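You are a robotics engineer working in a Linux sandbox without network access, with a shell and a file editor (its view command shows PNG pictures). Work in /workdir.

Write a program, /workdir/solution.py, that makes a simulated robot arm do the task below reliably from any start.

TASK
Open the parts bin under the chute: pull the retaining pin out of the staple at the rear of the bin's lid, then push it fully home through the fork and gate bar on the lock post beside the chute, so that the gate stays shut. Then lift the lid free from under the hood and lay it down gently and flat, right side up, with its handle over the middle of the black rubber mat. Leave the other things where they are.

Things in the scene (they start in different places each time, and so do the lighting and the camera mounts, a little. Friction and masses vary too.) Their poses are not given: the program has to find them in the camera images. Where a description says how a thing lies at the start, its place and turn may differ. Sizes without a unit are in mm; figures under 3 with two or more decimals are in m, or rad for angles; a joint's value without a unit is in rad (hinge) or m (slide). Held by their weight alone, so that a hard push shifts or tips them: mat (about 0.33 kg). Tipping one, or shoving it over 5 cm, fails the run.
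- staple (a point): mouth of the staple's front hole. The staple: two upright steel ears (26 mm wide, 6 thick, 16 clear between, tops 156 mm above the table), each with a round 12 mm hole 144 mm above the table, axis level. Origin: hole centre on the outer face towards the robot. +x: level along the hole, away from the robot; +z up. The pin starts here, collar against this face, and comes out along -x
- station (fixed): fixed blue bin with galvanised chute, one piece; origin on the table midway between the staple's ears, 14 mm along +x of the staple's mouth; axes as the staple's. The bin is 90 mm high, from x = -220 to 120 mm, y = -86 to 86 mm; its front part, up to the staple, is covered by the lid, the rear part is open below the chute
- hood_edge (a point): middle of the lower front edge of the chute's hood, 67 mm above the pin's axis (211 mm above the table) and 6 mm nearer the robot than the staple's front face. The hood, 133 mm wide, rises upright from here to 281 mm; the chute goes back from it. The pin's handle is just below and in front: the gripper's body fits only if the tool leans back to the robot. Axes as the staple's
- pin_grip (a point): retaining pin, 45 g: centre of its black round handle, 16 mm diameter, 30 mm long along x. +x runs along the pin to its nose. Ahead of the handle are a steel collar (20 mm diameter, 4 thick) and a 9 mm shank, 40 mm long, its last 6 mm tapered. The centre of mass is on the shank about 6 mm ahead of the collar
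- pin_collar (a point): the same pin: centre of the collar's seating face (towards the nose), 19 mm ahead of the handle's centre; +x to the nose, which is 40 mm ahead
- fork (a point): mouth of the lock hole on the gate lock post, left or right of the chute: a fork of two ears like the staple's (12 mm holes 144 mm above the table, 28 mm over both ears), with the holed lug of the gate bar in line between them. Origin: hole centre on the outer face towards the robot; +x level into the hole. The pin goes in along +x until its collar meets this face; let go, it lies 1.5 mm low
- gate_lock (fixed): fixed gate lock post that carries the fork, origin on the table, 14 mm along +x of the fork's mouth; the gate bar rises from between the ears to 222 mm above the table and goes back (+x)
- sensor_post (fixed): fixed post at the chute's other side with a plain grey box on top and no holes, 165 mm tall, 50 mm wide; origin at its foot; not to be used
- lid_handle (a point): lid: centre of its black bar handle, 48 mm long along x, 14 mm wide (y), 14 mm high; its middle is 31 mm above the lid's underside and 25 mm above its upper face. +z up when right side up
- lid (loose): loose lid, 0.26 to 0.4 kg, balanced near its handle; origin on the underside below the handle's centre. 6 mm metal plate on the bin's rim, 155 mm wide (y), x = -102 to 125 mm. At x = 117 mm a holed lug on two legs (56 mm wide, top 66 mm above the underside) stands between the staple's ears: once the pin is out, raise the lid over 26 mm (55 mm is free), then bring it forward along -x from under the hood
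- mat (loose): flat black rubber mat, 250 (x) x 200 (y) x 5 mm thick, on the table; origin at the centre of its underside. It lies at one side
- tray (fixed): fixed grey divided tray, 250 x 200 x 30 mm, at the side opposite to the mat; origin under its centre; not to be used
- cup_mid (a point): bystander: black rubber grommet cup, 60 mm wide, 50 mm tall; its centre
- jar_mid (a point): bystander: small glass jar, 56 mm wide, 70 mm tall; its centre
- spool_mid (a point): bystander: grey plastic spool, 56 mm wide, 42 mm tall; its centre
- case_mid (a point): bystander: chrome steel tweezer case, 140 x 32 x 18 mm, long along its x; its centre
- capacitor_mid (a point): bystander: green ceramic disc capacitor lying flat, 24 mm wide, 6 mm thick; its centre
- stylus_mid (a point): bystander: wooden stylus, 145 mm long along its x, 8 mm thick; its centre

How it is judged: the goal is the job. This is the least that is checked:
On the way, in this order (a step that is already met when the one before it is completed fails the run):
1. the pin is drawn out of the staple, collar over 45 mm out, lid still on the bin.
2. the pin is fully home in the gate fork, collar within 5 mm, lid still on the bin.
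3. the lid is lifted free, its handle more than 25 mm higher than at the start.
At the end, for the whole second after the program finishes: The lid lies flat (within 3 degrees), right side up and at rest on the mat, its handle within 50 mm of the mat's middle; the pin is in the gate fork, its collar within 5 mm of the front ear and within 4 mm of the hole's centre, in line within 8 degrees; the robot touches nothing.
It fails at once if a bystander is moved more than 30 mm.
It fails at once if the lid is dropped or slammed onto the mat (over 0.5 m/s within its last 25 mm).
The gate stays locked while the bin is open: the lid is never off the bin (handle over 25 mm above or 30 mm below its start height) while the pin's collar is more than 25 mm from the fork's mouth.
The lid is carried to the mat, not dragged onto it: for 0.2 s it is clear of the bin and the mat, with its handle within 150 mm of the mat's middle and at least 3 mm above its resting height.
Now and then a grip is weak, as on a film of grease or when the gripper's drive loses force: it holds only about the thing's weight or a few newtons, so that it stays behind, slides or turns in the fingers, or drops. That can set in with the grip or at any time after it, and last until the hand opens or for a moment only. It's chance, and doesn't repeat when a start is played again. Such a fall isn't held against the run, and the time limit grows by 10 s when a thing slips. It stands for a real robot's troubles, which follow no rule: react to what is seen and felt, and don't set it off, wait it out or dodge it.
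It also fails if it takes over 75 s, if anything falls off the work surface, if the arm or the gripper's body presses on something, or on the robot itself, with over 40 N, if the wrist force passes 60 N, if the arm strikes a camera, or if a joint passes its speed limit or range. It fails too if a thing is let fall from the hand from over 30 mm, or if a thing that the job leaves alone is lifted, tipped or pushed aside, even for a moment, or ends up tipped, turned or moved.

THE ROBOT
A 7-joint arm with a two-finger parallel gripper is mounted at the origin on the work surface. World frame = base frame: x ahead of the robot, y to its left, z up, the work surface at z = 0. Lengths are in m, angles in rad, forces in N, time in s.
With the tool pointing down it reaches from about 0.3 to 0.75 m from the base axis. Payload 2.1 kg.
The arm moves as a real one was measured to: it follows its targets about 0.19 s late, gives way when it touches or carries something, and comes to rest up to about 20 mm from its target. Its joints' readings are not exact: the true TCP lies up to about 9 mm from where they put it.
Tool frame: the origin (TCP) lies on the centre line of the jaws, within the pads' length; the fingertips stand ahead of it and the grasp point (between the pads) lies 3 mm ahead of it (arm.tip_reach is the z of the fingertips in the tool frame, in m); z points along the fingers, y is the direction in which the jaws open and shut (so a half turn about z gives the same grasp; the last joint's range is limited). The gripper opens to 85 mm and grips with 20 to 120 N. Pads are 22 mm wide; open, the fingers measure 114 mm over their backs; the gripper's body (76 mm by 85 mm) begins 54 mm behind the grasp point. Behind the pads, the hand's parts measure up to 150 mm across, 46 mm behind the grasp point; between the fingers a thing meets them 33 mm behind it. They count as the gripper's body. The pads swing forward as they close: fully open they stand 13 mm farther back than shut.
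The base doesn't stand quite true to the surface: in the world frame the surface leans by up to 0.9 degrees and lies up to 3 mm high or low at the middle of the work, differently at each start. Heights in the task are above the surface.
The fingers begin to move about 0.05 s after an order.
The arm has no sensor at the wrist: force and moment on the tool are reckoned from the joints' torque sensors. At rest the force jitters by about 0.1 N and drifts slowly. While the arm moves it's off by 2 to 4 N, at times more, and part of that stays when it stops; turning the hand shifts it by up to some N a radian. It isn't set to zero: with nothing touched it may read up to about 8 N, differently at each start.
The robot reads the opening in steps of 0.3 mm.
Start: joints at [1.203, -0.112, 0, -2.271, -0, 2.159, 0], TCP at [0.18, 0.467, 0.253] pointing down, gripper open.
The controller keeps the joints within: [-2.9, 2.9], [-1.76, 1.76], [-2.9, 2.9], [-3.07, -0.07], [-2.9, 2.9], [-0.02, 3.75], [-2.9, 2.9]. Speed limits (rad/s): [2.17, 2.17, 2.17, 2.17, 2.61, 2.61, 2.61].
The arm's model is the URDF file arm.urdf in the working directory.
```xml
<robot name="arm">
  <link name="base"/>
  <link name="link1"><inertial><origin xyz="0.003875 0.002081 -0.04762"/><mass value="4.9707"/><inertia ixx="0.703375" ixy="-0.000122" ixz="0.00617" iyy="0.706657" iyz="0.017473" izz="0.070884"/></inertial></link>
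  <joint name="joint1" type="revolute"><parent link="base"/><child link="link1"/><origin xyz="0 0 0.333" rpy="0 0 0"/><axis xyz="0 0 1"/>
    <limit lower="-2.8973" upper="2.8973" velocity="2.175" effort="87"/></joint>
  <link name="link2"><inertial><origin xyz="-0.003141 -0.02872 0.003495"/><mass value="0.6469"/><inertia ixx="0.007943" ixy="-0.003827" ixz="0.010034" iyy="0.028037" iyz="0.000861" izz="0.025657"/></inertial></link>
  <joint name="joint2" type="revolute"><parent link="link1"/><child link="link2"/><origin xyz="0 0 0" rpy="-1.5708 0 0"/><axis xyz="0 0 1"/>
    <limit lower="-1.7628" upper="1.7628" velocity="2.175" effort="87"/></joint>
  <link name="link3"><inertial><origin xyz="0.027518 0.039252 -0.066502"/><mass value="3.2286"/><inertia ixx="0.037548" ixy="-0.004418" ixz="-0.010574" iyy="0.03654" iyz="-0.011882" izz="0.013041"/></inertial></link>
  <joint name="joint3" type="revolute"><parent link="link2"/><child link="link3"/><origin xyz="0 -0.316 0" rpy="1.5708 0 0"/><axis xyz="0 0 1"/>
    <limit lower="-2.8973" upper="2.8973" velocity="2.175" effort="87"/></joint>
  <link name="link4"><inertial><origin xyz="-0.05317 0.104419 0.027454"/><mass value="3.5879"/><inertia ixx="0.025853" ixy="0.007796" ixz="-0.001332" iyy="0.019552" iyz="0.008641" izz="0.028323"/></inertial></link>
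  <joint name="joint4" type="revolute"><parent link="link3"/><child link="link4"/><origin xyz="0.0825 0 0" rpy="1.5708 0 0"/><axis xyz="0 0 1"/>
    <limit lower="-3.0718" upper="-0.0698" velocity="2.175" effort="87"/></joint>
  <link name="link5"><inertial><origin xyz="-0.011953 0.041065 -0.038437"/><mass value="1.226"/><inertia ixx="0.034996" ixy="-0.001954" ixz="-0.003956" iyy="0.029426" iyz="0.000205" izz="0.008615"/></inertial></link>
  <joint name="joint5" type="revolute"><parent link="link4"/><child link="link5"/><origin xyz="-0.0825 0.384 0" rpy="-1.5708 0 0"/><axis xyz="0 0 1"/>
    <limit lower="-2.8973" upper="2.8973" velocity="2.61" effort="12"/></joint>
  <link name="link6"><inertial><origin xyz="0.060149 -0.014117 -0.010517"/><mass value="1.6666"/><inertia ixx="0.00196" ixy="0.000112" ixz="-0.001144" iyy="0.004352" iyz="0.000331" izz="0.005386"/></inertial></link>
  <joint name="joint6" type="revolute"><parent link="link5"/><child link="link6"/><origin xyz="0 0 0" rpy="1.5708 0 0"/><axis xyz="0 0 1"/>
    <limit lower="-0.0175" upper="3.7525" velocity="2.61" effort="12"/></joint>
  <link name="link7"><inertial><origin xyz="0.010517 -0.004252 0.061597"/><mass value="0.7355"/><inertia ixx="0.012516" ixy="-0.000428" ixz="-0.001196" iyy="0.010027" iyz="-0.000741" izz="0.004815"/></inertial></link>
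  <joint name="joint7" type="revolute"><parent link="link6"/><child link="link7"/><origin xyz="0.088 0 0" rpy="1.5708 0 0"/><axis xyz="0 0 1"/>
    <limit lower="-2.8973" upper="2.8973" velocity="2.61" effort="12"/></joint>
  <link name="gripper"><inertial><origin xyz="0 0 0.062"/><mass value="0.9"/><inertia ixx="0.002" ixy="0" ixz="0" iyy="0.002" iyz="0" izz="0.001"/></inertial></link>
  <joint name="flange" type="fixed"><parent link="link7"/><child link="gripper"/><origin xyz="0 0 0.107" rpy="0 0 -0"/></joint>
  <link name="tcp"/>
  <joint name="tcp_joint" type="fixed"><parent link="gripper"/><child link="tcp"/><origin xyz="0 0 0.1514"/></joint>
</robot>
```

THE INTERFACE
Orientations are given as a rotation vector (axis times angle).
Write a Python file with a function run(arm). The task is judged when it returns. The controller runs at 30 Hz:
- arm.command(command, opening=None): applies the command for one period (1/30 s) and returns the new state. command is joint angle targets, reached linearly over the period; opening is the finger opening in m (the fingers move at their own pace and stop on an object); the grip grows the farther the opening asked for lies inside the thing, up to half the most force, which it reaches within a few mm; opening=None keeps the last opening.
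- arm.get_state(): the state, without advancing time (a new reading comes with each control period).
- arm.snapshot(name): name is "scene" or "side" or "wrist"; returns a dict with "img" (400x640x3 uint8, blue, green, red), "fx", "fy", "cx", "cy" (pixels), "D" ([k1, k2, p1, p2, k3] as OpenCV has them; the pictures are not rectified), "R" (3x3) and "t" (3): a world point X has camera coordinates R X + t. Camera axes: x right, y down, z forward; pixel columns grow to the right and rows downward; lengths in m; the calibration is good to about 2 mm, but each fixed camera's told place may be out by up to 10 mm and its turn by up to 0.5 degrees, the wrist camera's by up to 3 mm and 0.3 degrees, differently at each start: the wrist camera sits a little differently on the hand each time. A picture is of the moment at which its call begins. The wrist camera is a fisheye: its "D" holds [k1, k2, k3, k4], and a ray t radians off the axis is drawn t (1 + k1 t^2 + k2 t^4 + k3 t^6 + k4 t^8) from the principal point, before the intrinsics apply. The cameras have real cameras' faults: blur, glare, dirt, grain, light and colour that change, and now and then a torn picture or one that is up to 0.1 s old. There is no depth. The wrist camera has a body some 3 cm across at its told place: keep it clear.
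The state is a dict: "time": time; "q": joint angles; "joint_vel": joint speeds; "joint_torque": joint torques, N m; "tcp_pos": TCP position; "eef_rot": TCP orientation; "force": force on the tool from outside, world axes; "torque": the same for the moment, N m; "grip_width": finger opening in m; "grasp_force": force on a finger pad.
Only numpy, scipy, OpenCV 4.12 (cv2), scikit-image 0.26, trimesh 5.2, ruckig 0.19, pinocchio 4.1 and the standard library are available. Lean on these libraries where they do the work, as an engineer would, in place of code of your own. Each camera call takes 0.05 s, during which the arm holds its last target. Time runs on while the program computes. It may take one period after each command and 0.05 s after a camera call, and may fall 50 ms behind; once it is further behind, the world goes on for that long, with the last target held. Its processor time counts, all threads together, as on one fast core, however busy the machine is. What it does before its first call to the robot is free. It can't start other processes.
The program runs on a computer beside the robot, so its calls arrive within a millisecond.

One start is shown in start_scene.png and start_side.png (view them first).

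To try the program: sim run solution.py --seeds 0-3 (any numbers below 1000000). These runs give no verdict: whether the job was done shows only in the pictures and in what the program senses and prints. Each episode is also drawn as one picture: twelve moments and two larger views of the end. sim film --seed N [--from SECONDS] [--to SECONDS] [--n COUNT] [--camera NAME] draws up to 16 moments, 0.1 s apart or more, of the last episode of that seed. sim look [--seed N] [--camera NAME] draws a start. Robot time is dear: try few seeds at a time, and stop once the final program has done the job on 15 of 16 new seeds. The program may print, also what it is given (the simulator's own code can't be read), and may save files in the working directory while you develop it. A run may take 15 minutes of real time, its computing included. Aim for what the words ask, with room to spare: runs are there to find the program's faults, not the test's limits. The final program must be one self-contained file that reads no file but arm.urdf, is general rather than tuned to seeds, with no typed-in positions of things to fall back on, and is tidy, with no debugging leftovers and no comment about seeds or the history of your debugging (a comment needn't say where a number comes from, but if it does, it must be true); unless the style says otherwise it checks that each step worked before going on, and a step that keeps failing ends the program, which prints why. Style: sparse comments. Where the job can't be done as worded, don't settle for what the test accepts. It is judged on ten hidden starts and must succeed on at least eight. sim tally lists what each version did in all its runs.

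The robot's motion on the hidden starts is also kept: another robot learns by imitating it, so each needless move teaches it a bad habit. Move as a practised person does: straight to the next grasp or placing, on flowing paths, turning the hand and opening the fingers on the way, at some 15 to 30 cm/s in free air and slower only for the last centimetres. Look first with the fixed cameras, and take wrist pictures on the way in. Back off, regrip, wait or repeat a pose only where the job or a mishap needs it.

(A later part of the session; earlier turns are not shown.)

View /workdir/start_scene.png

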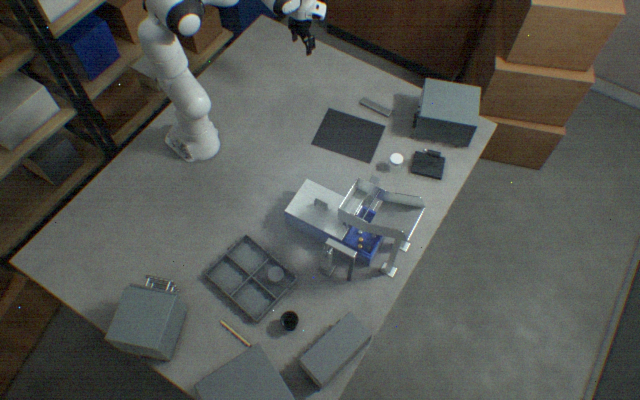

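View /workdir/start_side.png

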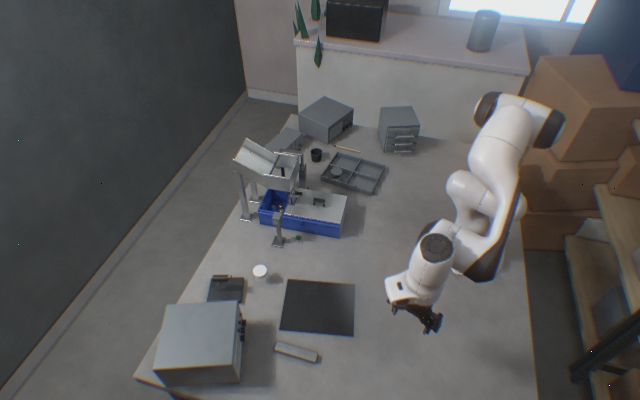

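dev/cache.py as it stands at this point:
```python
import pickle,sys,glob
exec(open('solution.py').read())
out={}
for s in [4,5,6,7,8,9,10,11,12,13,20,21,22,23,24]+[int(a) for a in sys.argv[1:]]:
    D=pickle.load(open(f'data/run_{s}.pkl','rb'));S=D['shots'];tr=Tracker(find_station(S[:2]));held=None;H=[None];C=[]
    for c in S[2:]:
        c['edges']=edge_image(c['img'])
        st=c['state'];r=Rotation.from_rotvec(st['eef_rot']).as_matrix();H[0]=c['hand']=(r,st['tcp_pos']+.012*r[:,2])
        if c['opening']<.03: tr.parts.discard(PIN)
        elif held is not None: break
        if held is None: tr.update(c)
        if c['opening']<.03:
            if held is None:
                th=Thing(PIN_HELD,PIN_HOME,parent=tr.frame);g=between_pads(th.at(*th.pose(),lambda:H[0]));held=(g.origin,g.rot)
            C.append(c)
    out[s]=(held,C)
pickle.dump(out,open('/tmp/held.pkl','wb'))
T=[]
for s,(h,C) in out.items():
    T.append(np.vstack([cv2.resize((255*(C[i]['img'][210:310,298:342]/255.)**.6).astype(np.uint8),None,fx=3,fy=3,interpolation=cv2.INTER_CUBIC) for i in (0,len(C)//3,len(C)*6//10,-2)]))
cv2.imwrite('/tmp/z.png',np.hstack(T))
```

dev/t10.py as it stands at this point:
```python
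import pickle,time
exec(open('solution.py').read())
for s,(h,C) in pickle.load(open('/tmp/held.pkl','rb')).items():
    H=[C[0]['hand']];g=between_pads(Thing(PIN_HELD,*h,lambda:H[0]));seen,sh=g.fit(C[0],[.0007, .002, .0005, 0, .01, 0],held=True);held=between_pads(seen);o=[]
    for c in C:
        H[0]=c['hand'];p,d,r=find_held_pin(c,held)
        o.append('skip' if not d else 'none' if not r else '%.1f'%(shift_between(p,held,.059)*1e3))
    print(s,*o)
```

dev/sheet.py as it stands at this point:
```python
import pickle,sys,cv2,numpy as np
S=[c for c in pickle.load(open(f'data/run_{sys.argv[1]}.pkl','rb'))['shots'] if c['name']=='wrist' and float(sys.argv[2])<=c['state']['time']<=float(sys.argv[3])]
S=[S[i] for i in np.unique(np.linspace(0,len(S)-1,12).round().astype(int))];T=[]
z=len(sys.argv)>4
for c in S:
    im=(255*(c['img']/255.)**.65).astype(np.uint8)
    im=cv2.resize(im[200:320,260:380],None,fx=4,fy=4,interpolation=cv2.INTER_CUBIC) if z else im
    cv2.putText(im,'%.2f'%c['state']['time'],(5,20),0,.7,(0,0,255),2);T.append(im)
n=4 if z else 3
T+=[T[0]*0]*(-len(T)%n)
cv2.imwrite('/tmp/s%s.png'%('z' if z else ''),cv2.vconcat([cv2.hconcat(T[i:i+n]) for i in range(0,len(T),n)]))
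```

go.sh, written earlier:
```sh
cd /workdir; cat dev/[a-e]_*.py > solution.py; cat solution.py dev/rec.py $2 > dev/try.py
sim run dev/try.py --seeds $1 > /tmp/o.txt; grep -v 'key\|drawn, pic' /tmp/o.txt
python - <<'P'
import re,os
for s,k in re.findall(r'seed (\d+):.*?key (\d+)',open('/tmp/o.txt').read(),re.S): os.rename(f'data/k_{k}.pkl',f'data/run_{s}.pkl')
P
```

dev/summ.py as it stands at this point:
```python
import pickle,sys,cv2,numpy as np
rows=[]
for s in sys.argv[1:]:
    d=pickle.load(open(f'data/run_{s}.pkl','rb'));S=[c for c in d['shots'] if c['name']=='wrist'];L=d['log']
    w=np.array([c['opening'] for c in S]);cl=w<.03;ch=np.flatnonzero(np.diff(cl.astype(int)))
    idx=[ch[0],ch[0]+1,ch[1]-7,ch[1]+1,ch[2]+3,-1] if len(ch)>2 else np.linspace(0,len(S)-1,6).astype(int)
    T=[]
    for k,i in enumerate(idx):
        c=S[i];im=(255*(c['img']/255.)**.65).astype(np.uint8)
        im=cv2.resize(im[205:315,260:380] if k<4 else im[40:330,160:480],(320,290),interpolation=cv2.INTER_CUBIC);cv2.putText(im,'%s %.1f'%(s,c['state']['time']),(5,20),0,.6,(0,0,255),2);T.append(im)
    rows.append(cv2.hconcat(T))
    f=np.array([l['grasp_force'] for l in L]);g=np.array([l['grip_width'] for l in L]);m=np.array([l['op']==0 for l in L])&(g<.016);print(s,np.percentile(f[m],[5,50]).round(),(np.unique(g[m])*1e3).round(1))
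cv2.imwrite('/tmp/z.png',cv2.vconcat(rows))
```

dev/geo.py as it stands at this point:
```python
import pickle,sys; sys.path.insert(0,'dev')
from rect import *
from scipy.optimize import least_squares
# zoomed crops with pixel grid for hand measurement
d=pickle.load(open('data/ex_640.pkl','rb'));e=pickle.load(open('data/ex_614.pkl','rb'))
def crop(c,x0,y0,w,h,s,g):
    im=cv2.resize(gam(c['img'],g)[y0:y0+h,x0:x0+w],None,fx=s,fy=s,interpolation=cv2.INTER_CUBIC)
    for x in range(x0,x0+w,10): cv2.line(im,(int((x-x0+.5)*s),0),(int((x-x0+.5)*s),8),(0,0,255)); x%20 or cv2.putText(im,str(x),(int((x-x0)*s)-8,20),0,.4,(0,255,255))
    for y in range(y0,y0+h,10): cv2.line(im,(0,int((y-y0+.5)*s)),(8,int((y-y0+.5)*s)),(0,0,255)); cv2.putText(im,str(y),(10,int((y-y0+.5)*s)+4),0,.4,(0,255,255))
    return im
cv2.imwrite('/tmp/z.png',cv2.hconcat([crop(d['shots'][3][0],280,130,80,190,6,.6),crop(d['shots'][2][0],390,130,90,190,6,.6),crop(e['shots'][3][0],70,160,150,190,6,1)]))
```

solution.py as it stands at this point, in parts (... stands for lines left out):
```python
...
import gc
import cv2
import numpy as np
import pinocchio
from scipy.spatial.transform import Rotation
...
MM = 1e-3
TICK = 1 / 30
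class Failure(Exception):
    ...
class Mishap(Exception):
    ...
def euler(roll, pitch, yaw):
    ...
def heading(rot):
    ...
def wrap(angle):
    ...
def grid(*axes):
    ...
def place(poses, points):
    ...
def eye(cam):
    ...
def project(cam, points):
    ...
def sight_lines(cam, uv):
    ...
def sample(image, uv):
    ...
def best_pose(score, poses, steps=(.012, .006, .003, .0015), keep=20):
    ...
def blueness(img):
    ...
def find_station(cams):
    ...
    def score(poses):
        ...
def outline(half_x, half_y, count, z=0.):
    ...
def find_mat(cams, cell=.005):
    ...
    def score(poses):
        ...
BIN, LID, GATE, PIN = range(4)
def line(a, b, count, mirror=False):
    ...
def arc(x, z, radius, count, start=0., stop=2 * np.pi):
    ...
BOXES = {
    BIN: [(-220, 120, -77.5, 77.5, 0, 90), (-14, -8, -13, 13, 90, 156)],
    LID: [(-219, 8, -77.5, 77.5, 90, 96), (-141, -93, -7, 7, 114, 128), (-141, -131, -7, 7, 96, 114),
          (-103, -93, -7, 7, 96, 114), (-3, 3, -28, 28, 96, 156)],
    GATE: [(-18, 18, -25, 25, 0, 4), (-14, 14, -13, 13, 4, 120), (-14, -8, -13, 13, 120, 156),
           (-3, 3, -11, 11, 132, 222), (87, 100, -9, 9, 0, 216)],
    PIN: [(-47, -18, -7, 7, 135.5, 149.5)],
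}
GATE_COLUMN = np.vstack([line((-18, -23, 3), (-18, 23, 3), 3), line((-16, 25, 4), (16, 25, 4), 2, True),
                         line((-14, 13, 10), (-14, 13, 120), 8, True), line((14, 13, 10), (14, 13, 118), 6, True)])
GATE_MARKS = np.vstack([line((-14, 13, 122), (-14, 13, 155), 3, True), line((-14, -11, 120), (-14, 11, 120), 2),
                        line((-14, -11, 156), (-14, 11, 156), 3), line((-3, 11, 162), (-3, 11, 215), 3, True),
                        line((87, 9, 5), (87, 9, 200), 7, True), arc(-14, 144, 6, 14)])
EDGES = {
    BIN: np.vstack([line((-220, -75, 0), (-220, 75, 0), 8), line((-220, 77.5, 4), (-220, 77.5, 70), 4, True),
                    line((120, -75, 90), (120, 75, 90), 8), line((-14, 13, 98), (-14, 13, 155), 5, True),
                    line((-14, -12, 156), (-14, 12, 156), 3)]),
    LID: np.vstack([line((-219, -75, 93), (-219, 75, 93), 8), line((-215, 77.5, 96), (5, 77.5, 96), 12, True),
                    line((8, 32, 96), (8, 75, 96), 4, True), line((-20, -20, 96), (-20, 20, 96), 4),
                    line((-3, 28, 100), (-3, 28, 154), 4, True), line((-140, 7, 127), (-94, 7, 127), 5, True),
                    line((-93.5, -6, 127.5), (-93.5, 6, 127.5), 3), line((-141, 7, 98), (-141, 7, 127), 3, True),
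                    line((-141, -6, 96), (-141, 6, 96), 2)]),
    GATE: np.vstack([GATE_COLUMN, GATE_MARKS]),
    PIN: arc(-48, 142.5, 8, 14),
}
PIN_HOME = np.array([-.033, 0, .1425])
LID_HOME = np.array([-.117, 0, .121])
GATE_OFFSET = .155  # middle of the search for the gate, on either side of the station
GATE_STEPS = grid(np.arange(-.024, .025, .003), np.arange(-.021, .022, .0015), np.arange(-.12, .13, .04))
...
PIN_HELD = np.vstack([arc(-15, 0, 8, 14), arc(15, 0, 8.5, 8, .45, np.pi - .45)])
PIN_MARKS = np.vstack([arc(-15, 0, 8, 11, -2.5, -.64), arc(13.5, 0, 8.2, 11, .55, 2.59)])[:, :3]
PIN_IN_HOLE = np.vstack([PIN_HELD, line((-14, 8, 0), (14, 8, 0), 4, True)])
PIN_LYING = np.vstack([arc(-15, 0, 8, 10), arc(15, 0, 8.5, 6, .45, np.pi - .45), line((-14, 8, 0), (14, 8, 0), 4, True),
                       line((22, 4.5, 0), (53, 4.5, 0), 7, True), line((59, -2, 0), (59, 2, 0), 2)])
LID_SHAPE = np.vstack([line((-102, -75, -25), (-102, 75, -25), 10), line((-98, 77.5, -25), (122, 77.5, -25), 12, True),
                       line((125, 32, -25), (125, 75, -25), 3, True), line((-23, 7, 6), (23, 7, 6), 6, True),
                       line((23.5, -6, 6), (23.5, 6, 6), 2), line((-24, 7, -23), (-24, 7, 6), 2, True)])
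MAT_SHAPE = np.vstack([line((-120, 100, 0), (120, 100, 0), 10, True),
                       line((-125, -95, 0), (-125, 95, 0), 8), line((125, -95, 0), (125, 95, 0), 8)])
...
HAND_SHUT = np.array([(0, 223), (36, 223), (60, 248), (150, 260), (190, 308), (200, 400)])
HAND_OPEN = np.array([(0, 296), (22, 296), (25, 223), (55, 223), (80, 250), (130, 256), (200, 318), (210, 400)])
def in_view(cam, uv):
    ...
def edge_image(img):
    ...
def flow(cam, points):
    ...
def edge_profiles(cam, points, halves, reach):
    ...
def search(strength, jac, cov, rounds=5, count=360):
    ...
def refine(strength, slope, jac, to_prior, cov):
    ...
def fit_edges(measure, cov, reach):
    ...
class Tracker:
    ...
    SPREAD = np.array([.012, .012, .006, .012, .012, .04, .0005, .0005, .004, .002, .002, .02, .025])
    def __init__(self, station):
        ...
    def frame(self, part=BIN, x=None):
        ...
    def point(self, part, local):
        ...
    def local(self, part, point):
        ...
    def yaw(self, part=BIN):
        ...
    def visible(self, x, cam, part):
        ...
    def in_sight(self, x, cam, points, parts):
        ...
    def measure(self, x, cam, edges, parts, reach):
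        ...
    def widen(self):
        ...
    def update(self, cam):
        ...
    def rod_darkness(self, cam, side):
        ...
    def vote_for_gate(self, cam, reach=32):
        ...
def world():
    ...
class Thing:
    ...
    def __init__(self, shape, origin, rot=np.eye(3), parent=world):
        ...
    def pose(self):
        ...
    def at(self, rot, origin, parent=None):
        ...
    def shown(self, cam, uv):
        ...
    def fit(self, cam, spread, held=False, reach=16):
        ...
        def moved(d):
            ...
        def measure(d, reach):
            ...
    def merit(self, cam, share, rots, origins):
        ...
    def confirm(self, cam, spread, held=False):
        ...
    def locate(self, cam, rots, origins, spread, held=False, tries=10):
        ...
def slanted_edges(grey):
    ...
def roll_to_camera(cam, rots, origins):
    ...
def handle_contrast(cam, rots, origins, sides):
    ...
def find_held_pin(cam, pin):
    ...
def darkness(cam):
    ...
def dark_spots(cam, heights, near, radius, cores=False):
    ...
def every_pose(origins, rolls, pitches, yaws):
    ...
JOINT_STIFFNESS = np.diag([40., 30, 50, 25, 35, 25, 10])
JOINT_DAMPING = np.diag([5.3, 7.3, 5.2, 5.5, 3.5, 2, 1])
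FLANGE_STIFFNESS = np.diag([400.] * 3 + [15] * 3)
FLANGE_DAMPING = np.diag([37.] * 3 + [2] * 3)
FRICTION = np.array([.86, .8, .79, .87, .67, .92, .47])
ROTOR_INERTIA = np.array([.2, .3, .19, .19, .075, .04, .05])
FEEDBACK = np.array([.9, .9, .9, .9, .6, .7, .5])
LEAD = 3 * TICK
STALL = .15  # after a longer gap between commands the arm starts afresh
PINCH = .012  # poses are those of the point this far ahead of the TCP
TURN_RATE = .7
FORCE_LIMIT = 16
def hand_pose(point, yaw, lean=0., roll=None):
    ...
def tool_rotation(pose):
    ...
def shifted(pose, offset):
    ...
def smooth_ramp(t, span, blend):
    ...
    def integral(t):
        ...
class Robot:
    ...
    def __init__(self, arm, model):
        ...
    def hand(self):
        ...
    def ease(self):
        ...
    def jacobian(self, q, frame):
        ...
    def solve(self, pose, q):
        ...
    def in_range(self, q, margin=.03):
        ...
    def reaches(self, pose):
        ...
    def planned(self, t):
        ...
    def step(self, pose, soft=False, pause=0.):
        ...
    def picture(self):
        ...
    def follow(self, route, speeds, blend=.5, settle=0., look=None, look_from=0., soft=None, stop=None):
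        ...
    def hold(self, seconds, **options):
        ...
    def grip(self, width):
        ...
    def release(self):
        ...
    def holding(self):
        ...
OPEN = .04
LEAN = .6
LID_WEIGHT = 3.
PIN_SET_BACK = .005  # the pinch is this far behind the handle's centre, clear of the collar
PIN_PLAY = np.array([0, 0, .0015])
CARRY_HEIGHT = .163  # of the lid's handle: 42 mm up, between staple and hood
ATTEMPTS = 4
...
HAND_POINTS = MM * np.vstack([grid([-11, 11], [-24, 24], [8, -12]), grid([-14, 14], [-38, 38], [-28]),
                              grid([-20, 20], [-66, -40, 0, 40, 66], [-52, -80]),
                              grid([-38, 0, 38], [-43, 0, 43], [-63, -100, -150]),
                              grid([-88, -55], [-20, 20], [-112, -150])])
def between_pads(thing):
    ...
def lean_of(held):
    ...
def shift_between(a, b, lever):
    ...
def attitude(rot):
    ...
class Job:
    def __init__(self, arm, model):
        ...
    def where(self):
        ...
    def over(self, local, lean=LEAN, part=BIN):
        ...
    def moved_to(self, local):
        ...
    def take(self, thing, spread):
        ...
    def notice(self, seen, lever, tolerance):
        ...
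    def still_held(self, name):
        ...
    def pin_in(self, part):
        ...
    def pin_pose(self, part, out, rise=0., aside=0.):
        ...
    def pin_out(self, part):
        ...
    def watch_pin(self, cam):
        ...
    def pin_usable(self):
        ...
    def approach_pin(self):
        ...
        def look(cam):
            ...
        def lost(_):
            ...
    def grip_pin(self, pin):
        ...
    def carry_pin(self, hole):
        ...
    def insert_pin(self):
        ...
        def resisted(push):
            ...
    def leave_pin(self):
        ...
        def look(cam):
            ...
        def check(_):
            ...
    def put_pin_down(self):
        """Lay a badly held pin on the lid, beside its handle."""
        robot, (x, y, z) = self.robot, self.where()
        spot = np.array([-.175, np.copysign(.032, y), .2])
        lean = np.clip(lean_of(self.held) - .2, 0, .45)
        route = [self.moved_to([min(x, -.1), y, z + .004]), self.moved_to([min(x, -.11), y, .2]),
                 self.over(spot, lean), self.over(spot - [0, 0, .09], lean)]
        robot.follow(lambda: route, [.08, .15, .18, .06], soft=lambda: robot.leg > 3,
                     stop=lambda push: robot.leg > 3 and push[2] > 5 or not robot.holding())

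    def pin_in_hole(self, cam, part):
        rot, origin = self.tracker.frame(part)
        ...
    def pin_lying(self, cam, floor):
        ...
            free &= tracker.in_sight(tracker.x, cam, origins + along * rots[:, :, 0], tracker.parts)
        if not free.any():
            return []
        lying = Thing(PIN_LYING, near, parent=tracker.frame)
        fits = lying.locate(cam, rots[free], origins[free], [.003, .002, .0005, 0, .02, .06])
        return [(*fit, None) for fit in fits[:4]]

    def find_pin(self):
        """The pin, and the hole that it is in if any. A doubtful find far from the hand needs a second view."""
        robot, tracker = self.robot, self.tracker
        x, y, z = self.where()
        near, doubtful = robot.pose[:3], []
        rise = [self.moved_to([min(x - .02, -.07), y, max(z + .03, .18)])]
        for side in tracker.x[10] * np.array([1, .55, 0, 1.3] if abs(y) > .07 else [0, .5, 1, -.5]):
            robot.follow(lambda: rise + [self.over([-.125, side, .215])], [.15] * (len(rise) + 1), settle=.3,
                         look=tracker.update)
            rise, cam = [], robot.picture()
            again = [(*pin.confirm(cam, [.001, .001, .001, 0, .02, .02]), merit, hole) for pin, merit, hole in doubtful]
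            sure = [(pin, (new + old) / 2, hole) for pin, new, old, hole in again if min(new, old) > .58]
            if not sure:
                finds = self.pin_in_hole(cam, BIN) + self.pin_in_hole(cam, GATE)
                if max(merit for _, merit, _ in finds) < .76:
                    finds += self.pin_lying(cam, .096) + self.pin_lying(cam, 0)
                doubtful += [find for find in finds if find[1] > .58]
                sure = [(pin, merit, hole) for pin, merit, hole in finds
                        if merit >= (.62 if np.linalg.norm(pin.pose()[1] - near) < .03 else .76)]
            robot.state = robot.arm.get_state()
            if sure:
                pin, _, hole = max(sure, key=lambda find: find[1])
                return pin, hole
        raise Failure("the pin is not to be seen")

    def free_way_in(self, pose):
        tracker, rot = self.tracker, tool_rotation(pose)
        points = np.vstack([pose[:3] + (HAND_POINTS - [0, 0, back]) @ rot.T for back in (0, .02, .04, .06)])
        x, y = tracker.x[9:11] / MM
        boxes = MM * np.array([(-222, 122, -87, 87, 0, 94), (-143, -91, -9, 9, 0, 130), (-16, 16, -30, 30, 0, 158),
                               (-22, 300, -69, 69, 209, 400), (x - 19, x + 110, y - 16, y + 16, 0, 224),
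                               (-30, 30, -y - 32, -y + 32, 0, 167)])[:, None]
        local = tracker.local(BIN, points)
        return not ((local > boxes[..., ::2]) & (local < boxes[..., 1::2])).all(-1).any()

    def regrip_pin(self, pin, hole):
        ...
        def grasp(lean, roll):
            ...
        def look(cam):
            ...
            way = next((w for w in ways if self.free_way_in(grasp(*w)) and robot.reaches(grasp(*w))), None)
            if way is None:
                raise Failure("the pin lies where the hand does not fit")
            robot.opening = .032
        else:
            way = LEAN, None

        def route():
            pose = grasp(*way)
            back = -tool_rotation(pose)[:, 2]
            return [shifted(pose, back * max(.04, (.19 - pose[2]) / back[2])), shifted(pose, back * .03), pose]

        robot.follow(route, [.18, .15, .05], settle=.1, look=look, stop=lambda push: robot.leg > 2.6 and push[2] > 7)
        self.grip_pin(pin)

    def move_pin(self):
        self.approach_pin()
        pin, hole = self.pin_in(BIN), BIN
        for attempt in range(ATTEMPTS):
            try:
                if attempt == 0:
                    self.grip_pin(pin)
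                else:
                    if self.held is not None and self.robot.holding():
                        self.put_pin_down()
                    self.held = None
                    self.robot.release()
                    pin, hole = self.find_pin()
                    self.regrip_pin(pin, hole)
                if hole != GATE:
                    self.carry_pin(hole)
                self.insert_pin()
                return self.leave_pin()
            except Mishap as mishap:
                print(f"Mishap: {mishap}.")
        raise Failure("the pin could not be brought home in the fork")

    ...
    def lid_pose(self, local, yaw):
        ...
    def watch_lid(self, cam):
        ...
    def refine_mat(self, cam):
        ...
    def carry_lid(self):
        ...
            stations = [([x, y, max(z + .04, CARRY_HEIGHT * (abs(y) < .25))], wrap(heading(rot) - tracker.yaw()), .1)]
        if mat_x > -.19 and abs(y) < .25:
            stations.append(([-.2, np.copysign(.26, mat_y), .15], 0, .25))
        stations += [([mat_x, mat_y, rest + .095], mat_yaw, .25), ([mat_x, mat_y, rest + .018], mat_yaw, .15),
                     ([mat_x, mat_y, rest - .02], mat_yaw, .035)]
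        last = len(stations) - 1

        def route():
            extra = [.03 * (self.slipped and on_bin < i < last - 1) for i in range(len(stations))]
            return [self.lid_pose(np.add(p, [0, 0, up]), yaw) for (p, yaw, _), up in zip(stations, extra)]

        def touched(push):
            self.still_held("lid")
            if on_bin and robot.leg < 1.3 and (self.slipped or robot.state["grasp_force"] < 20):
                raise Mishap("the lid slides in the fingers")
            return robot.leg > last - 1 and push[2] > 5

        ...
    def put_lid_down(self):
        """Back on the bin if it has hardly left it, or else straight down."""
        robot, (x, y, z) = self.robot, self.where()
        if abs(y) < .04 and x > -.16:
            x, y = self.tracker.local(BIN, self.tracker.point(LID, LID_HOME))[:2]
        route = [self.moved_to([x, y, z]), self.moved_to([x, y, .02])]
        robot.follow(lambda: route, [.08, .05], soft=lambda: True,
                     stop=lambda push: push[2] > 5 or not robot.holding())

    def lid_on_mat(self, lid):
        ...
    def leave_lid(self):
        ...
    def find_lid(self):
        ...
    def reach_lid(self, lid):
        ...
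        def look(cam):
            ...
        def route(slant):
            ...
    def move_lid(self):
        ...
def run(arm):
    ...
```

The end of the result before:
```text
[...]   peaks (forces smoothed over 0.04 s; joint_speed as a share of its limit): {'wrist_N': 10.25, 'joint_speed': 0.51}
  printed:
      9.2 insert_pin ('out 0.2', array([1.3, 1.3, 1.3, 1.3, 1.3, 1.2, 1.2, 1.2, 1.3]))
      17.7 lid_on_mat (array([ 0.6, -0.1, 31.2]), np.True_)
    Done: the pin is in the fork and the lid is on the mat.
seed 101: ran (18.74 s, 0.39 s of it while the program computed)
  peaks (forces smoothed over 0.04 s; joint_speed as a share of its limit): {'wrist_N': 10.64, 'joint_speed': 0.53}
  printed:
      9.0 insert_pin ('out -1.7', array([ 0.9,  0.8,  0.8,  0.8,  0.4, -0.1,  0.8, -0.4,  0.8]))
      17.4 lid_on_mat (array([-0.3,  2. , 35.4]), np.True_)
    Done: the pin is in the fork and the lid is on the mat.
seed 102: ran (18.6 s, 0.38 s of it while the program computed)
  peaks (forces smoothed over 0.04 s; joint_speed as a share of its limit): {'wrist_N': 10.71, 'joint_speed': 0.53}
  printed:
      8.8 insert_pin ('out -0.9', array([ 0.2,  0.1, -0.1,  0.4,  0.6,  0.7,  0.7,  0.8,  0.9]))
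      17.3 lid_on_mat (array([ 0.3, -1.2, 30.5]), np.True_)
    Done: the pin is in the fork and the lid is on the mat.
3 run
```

```bash
cd /workdir && python dev/cache.py 100 101 102 && python dev/t10.py | tail -3; cat > /tmp/pd.py <<'P'
_ins=Job.insert_pin;N=[0]
def ins(self):
    N[0]+=1
    if N[0]==1: raise Mishap('test')
    return _ins(self)
Job.insert_pin=ins
def stop(self): pass
Job.move_lid=stop
P
bash dev/go.sh 102 /tmp/pd.py; python dev/sheet.py 102 9 30
```

View /tmp/s.png

```text
100 0.1 0.1 0.0 0.8 0.4 0.1 0.1 0.3 0.1 0.4 0.8 0.4 0.4 0.4 0.8 0.0 0.4
101 0.3 0.3 0.7 0.6 1.5 0.6 0.6 0.6 0.6 0.6 0.6 0.6 0.6 0.6 1.0 0.6 0.7 0.8
102 2.5 1.5 2.0 2.2 3.0 3.0 2.1 2.5 2.5 2.5 2.5 2.2 2.5 2.2 1.7 1.2 0.3 0.7
seed 102: ran (19.9 s, 1.52 s of it while the program computed)
  peaks (forces smoothed over 0.04 s; joint_speed as a share of its limit): {'wrist_N': 4.16, 'joint_speed': 0.32}
  printed:
    Mishap: test.
      10.1 put_pin_down 
    Stopped: the pin is not to be seen.
1 run
```

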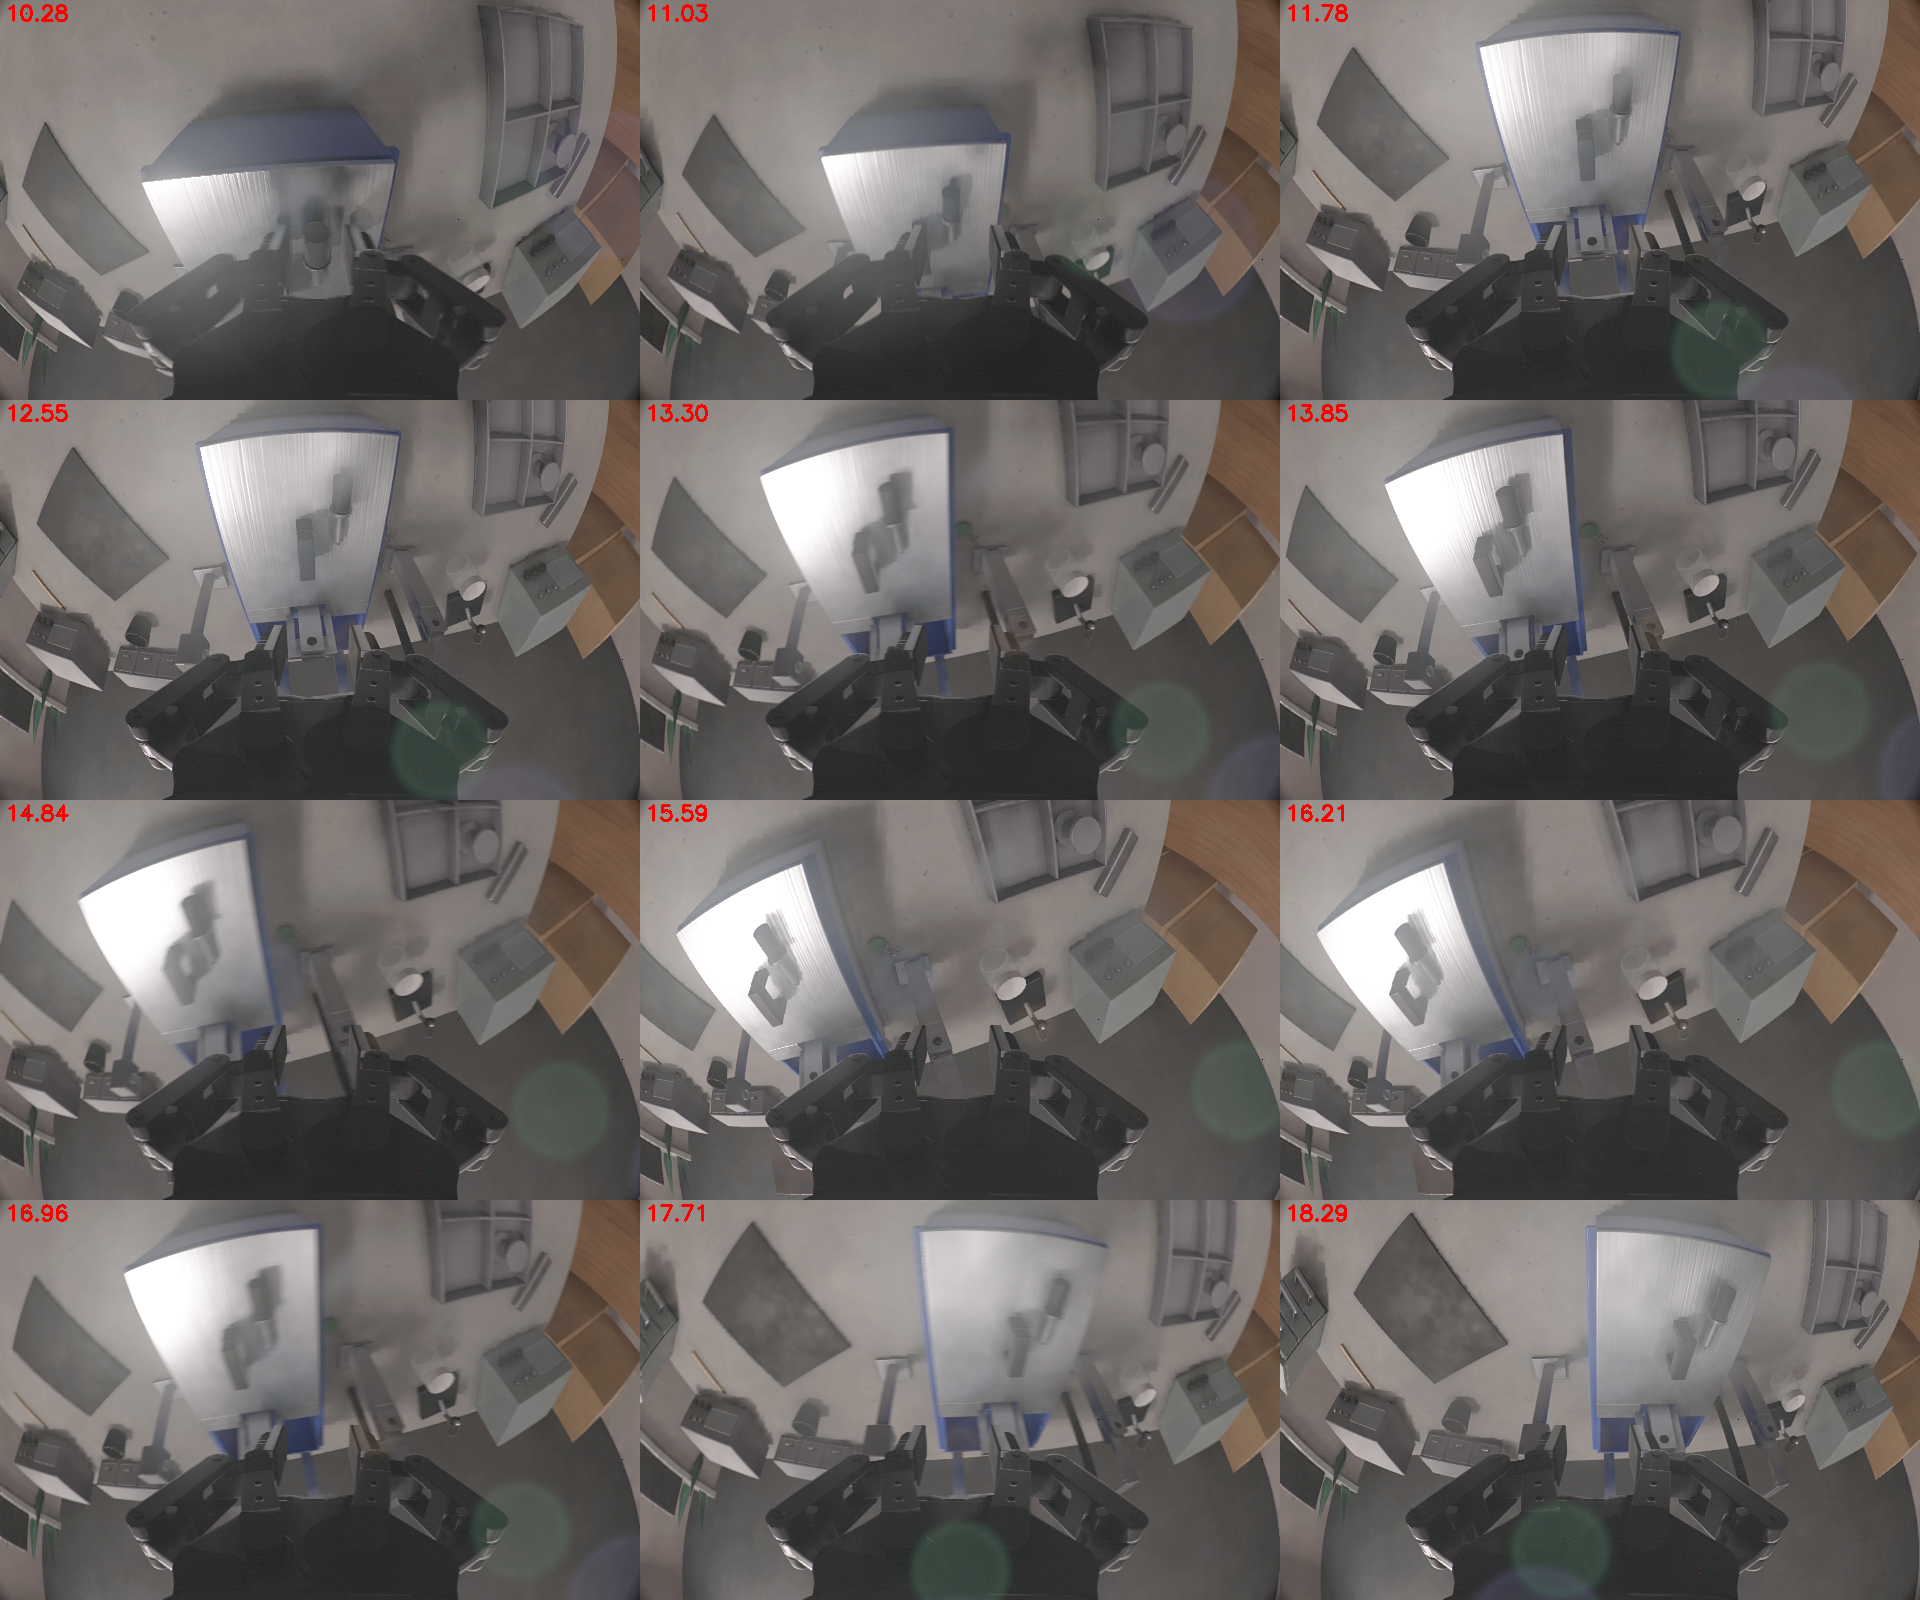

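```bash
cd /workdir && cp data/run_102.pkl data/run_1020.pkl; cat > dev/t11.py <<'P'
import pickle,time,sys
exec(open('solution.py').read())
np.set_printoptions(precision=0,suppress=True,linewidth=220)
T=[]
for s,ts in ((1020,[11.9,13.7,15.5,18.2]),(24,[10.9]),(16,[7.9]),(17,[7.9,15.7]),(18,[8.6,11]),(19,[8,10.5])):
    S=pickle.load(open(f'data/run_{s}.pkl','rb'))['shots'];j=Job.__new__(Job);j.tracker=tr=Tracker(find_station(S[:2]))
    for c in S[2:]:
        c['edges']=edge_image(c['img'])
        if c['opening']<.03: tr.parts.discard(PIN)
        tr.update(c)
        if ts and c['state']['time']>=ts[0]:
            ts.pop(0)
            if GATE not in tr.parts: tr.x[10]=.155*(2*tr.rods.argmax()-1)
            F=j.pin_lying(c,.096)+j.pin_lying(c,0);F.sort(key=lambda f:-f[1])
            print(s,'%.1f'%c['state']['time'],*['| %.2f c%.2f %s %d'%(f,handle_contrast(c,*(a[None] for a in p.pose()),4)[0],tr.local(BIN,p.pose()[1])*1e3,heading(p.pose()[0])*57) for p,f,h in F[:5]])
            r,o=F[0][0].pose();im=cv2.resize((255*(c['img']/255.)**.7).astype(np.uint8),None,fx=4,fy=4,interpolation=cv2.INTER_CUBIC)
            uv=(project(c,PIN_LYING[:,:3]@(r@roll_to_camera(c,r[None],o[None])[0]).T+o)+.5)*4
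            for u in uv: cv2.circle(im,tuple(u.astype(int)),2,(0,0,255),-1)
            T.append(cv2.getRectSubPix(im,(440,440),tuple(uv.mean(0))))
cv2.imwrite('/tmp/z.png',cv2.vconcat([cv2.hconcat(T[i:i+4]) for i in range(0,12,4)]))
P
python dev/t11.py
```

View /tmp/z.png

```text
1020 12.0 | 0.53 c0.54 [-99. -81. 109.] -2 | 0.53 c0.84 [-165.   32.  109.] -165 | 0.49 c0.70 [-171.   32.  110.] -160 | 0.49 c0.28 [-55. 123.  12.] -4 | 0.48 c0.52 [-158.   32.  109.] 0
1020 13.8 | 0.53 c0.54 [-20.  29. 108.] 66 | 0.49 c0.62 [-170.   35.  109.] -162 | 0.46 c0.51 [-167.   33.  110.] -69 | 0.46 c0.58 [-176.   34.  110.] -113 | 0.39 c0.45 [-31. 163.  12.] 46
1020 15.6 | 0.55 c0.29 [-171.   33.  110.] 0 | 0.49 c0.64 [-175.   36.  109.] 32 | 0.49 c0.66 [-172.   35.  110.] -148 | 0.48 c0.60 [-172.   34.  110.] 14 | 0.01 c-0.50 [-225.  233.   14.] 43
1020 18.2 | 0.58 c0.44 [-171.   30.  110.] -12 | 0.56 c0.40 [-170.   31.  109.] 1 | 0.56 c0.49 [-165.   30.  109.] 176 | 0.54 c0.48 [-171.   29.  110.] 176 | 0.41 c0.40 [-241.  227.   14.] 152
24 10.9 | 0.77 c0.87 [-192.  -35.  111.] -3 | 0.75 c0.89 [-192.  -35.  112.] -3 | 0.70 c0.73 [-192.  -34.  112.] -5 | 0.69 c0.93 [-191.  -35.  111.] 8 | 0.50 c0.55 [ -11. -124.   10.] -31
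16 8.0 | 0.81 c0.94 [-72.  72. 109.] -57 | 0.77 c0.95 [-73.  73. 108.] -56 | 0.73 c0.94 [-71.  73. 109.] -67 | 0.71 c0.92 [-70.  74. 109.] -41 | 0.45 c0.46 [-208.   88.   14.] -2
17 8.0 | 0.76 c0.85 [-55. 132.  12.] -15 | 0.73 c0.75 [-54. 132.  13.] -16 | 0.70 c0.92 [-56. 130.  12.] -32 | 0.61 c0.85 [27. 95. 11.] 83 | 0.61 c0.95 [  6. -48. 107.] -105
17 15.8 | 0.69 c0.97 [-197.  146.   16.] 14 | 0.68 c0.74 [-198.  148.   15.] 3 | 0.64 c0.90 [26. 95. 11.] 83 | 0.62 c0.96 [-198.  146.   15.] 21 | 0.58 c0.85 [-121.   16.  109.] 169
18 8.6 | 0.60 c0.65 [-153.  194.   14.] 104 | 0.55 c0.67 [-218.   83.  111.] -96 | 0.55 c0.78 [ -3. -47. 107.] -140 | 0.53 c0.66 [-211.   84.  111.] -114 | 0.53 c0.79 [ -2. -47. 107.] -126
18 11.0 | 0.61 c0.43 [-64. 149.  12.] -71 | 0.59 c0.77 [-65. 146.  12.] 97 | 0.59 c0.73 [-61. 148.  13.] 97 | 0.59 c0.31 [-61. 149.  12.] -74 | 0.44 c0.61 [-132.   -3.  109.] -125
19 8.0 | 0.68 c0.85 [-90. 162.  12.] -62 | 0.65 c0.83 [-92. 160.  13.] -77 | 0.61 c0.64 [-89. 160.  13.] 113 | 0.60 c0.84 [-93. 158.  13.] 105 | 0.58 c0.82 [-128.   24.  109.] -16
19 10.8 | 0.82 c0.77 [-90. 160.  13.] 104 | 0.76 c0.88 [-90. 161.  13.] 115 | 0.68 c0.80 [-90. 162.  13.] -62 | 0.65 c0.92 [-95. 161.  13.] -33 | 0.63 c0.93 [-225.   62.  111.] -16
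```

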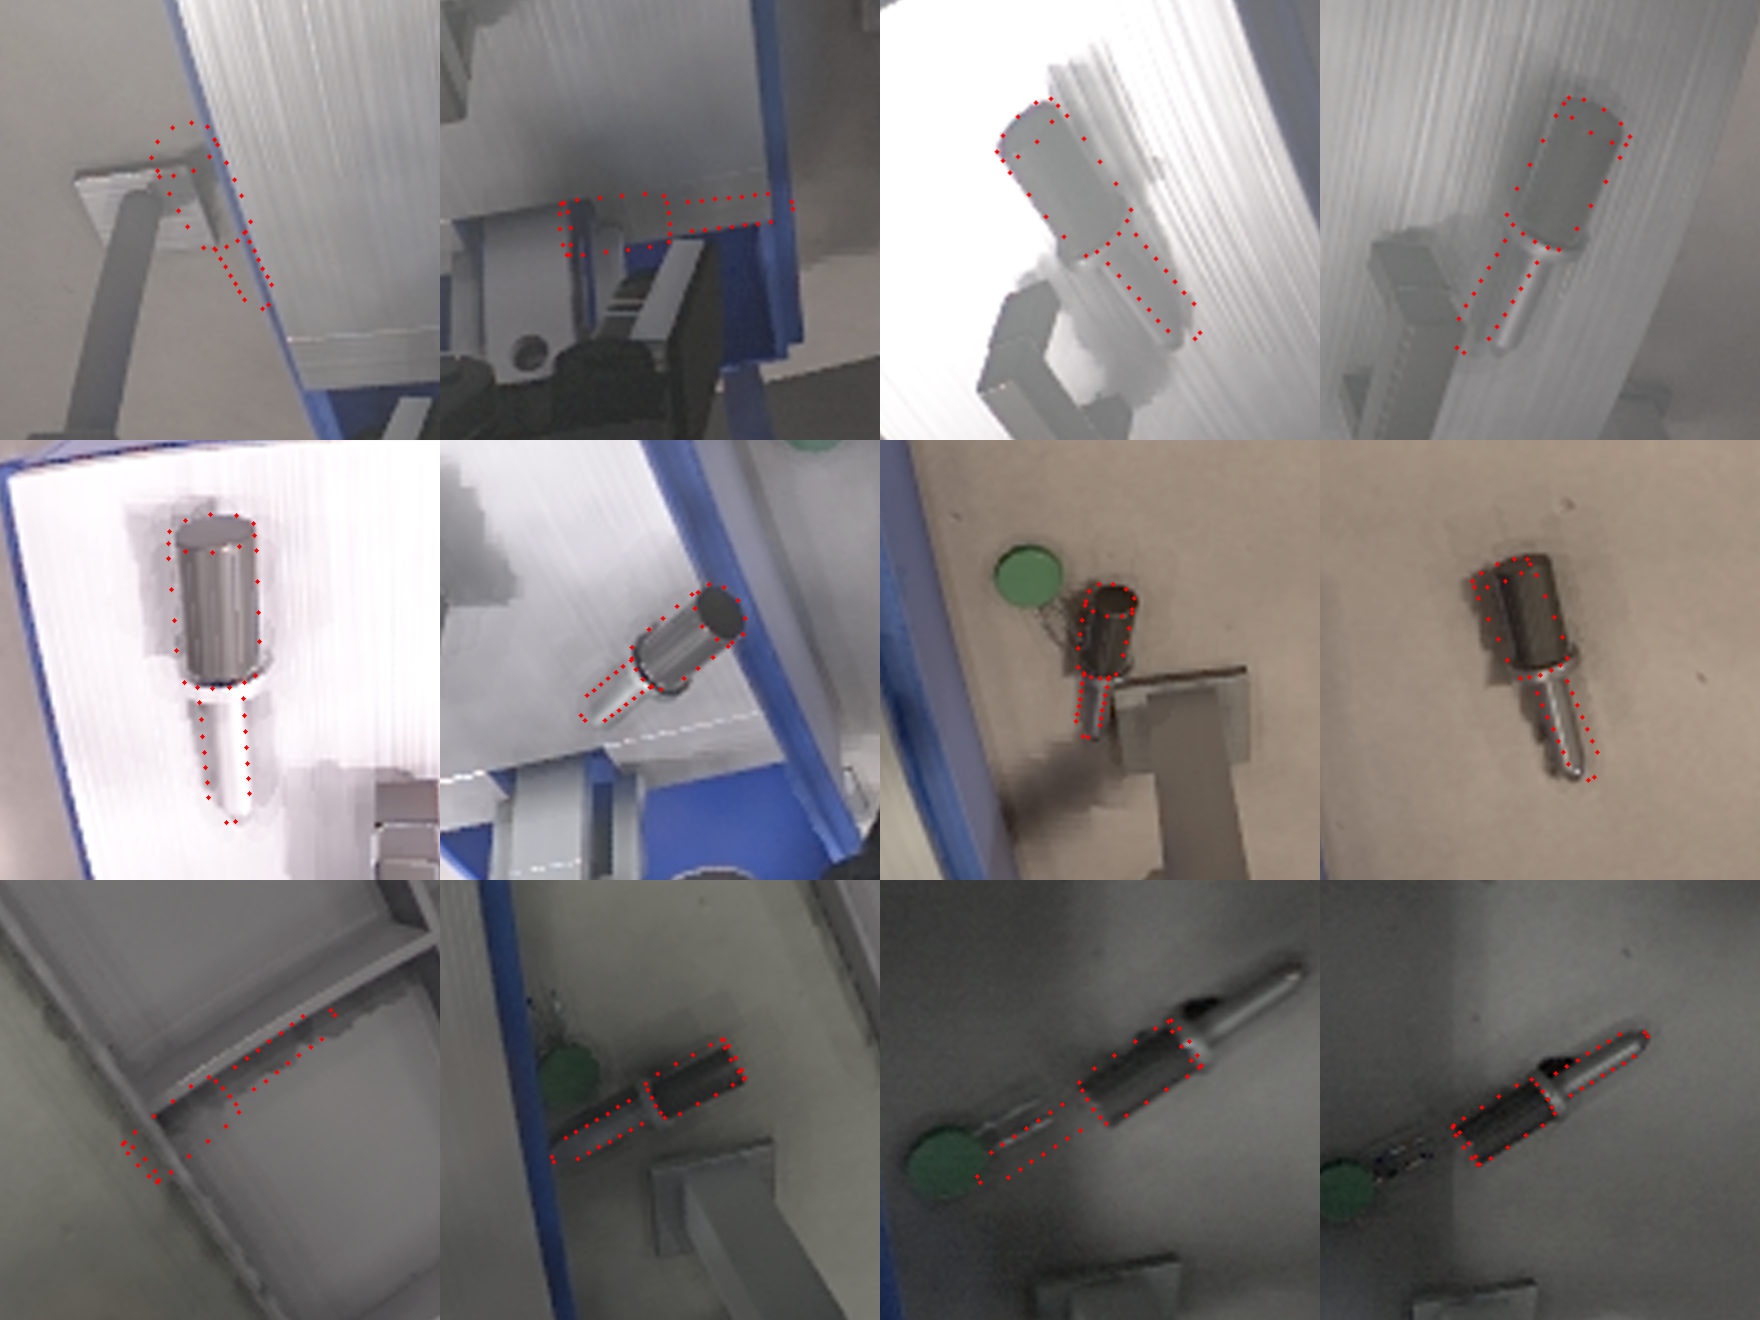

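```bash
cd /workdir && python - <<'P'
def sub(f,a,b):
    s=open(f).read(); assert s.count(a)==1,(f,a); open(f,'w').write(s.replace(a,b))
f='dev/e_job.py'
s=open(f).read()
a=s.index('    def find_pin(');b=s.index('    def free_way_in')
s=s[:a]+'''    def pin_as_laid(self, cam, x, y):
        rot, origin = self.tracker.frame()
        spots = grid(x + np.arange(-.045, .03, .003), y + np.arange(-.015, .016, .003), [.109])
        rots, origins = every_pose(spots @ rot.T + origin, [0], [.16], self.tracker.yaw() + np.arange(-.4, .41, .08))
        lying = Thing(PIN_LYING, origin, parent=self.tracker.frame)
        return lying.locate(cam, rots, origins, [.003, .002, .0005, 0, .02, .06], tries=6)[0]

    def find_pin(self, laid):
        """The pin, and the hole that it is in if any. The fainter a find, the more views it needs."""
        robot, tracker = self.robot, self.tracker
        x, y, z = self.where()
        near, views, finds = robot.pose[:3], [], []
        if laid:
            above = shifted(robot.pose, -.03 * tool_rotation(robot.pose)[:, 2])
            robot.follow(lambda: [above], [.12], .4, .05, tracker.update)
            pin, merit = self.pin_as_laid(robot.picture(), x, y)
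            robot.state = robot.arm.get_state()
            if merit > .42:
                return pin, None

        def rated(pin, hole):
            fits = sorted((pin.confirm(cam, [.0015, .0015, .001, 0, .02, .02]) for cam in views), key=lambda f: -f[1])
            merits = [merit for _, merit in fits[:2]]
            close = np.linalg.norm(pin.pose()[1] - near) < .03
            return max(np.mean(merits), merits[0] - .14) + .14 * close, fits[0][0], hole

        rise = [self.moved_to([min(x - .02, -.07), y, max(z + .03, .18)])]
        sides = tracker.x[10] * np.array([1, .55, 0, 1.3] if abs(y) > .07 else [0, .5, 1, -.5])
        for side, needed in zip(sides, (.76, .62, .58, .5)):
            robot.follow(lambda: rise + [self.over([-.125, side, .215])], [.15] * (len(rise) + 1), settle=.3,
                         look=tracker.update)
            rise, cam = [], robot.picture()
            views.append(cam)
            new = self.pin_in_hole(cam, BIN) + self.pin_in_hole(cam, GATE)
            if max(merit for _, merit, _ in new) < .8:
                new += self.pin_lying(cam, .096) + self.pin_lying(cam, 0)
            finds += [(pin, hole) for pin, merit, hole in new if merit > .45]
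            merit, pin, hole = max((rated(*find) for find in finds), key=lambda r: r[0], default=(0, None, None))
            robot.state = robot.arm.get_state()
            if merit > needed:
                return pin, hole
        raise Failure("the pin is not to be seen")

'''+s[b:]
open(f,'w').write(s)
sub(f,'''        def route():
            pose = grasp(*way)
            back = -tool_rotation(pose)[:, 2]
            return [shifted(pose, back * max(.04, (.19 - pose[2]) / back[2])), shifted(pose, back * .03), pose]
''','''        start = robot.pose

        def route():
            pose = grasp(*way)
            back = -tool_rotation(pose)[:, 2]
            height = max(.03, (min(.19, start[2]) - pose[2]) / back[2])
            return [shifted(pose, back * height), shifted(pose, back * .025), pose]
''')
sub(f,'''                    if self.held is not None and self.robot.holding():
                        self.put_pin_down()
                    self.held = None
                    self.robot.release()
                    pin, hole = self.find_pin()
''','''                    laid = self.held is not None and self.robot.holding() and self.put_pin_down()
                    self.held = None
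                    self.robot.release()
                    pin, hole = self.find_pin(laid)
''')
sub(f,'''or not robot.holding())

    def pin_in_hole''','''or not robot.holding())
        return robot.leg > 3

    def pin_in_hole''')
sub(f,'''"""Lay a badly held pin on the lid, beside its handle."""''','''"""Lay a badly held pin on the lid, beside its handle. False if it drops on the way."""''')
P
cat dev/[a-e]_*.py > solution.py; cat > dev/t12.py <<'P'
import pickle,time,sys
exec(open('solution.py').read())
np.set_printoptions(precision=0,suppress=True,linewidth=220)
for s,t0,t1,x,y in ((1020,10.2,11.4,-.175,.032),(24,9.2,10.6,-.175,-.032)):
    S=pickle.load(open(f'data/run_{s}.pkl','rb'))['shots'];j=Job.__new__(Job);j.tracker=tr=Tracker(find_station(S[:2]))
    for c in S[2:]:
        c['edges']=edge_image(c['img'])
        if c['opening']<.03: tr.parts.discard(PIN)
        tr.update(c)
        if t0<c['state']['time']<t1:
            t=time.time();p,m=j.pin_as_laid(c,x,y);print(s,'%.2f'%c['state']['time'],tr.local(BIN,c['hand'][1])*1e3,'%.2f'%m,tr.local(BIN,p.pose()[1])*1e3,round((heading(p.pose()[0])-tr.yaw())*57),round(time.time()-t,2),tr.seen)
P
python dev/t12.py
```

```text
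1020 10.28 [-173.   31.  114.] 0.51 [-171.   36.  108.] 21 0.1 {0: np.float64(0.5), 1: np.float64(0.8666666666666667), 2: np.float64(0.125), 3: np.float64(0.0)}
1020 10.53 [-173.   31.  116.] 0.54 [-170.   32.  109.] 5 0.1 {0: np.float64(0.5), 1: np.float64(0.8666666666666667), 2: np.float64(0.125), 3: np.float64(0.0)}
1020 10.78 [-180.   31.  139.] 0.52 [-169.   32.  109.] 5 0.1 {0: np.float64(0.5), 1: np.float64(0.875), 2: np.float64(0.125), 3: np.float64(0.0)}
1020 11.03 [-191.   30.  176.] 0.52 [-170.   32.  110.] 6 0.1 {0: np.float64(0.29411764705882354), 1: np.float64(0.9629629629629629), 2: np.float64(0.625), 3: np.float64(0.0)}
1020 11.28 [-171.   20.  195.] 0.61 [-171.   32.  109.] 5 0.1 {0: np.float64(0.43478260869565216), 1: np.float64(0.94), 2: np.float64(0.5217391304347826), 3: np.float64(0.0)}
24 9.40 [-176.  -33.  158.] 0.63 [-192.  -35.  109.] -8 0.1 {0: np.float64(0.75), 1: np.float64(0.7222222222222222), 2: np.float64(0.5), 3: np.float64(0.0)}
24 9.90 [-186.  -32.  181.] 0.76 [-191.  -35.  109.] -2 0.12 {0: np.float64(0.7058823529411765), 1: np.float64(0.8275862068965517), 2: np.float64(0.625), 3: np.float64(0.0)}
24 10.40 [-140.   -6.  211.] 0.67 [-193.  -35.  109.] 0 0.1 {0: np.float64(0.7931034482758621), 1: np.float64(0.8852459016393442), 2: np.float64(0.5818181818181818), 3: np.float64(0.0)}
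```

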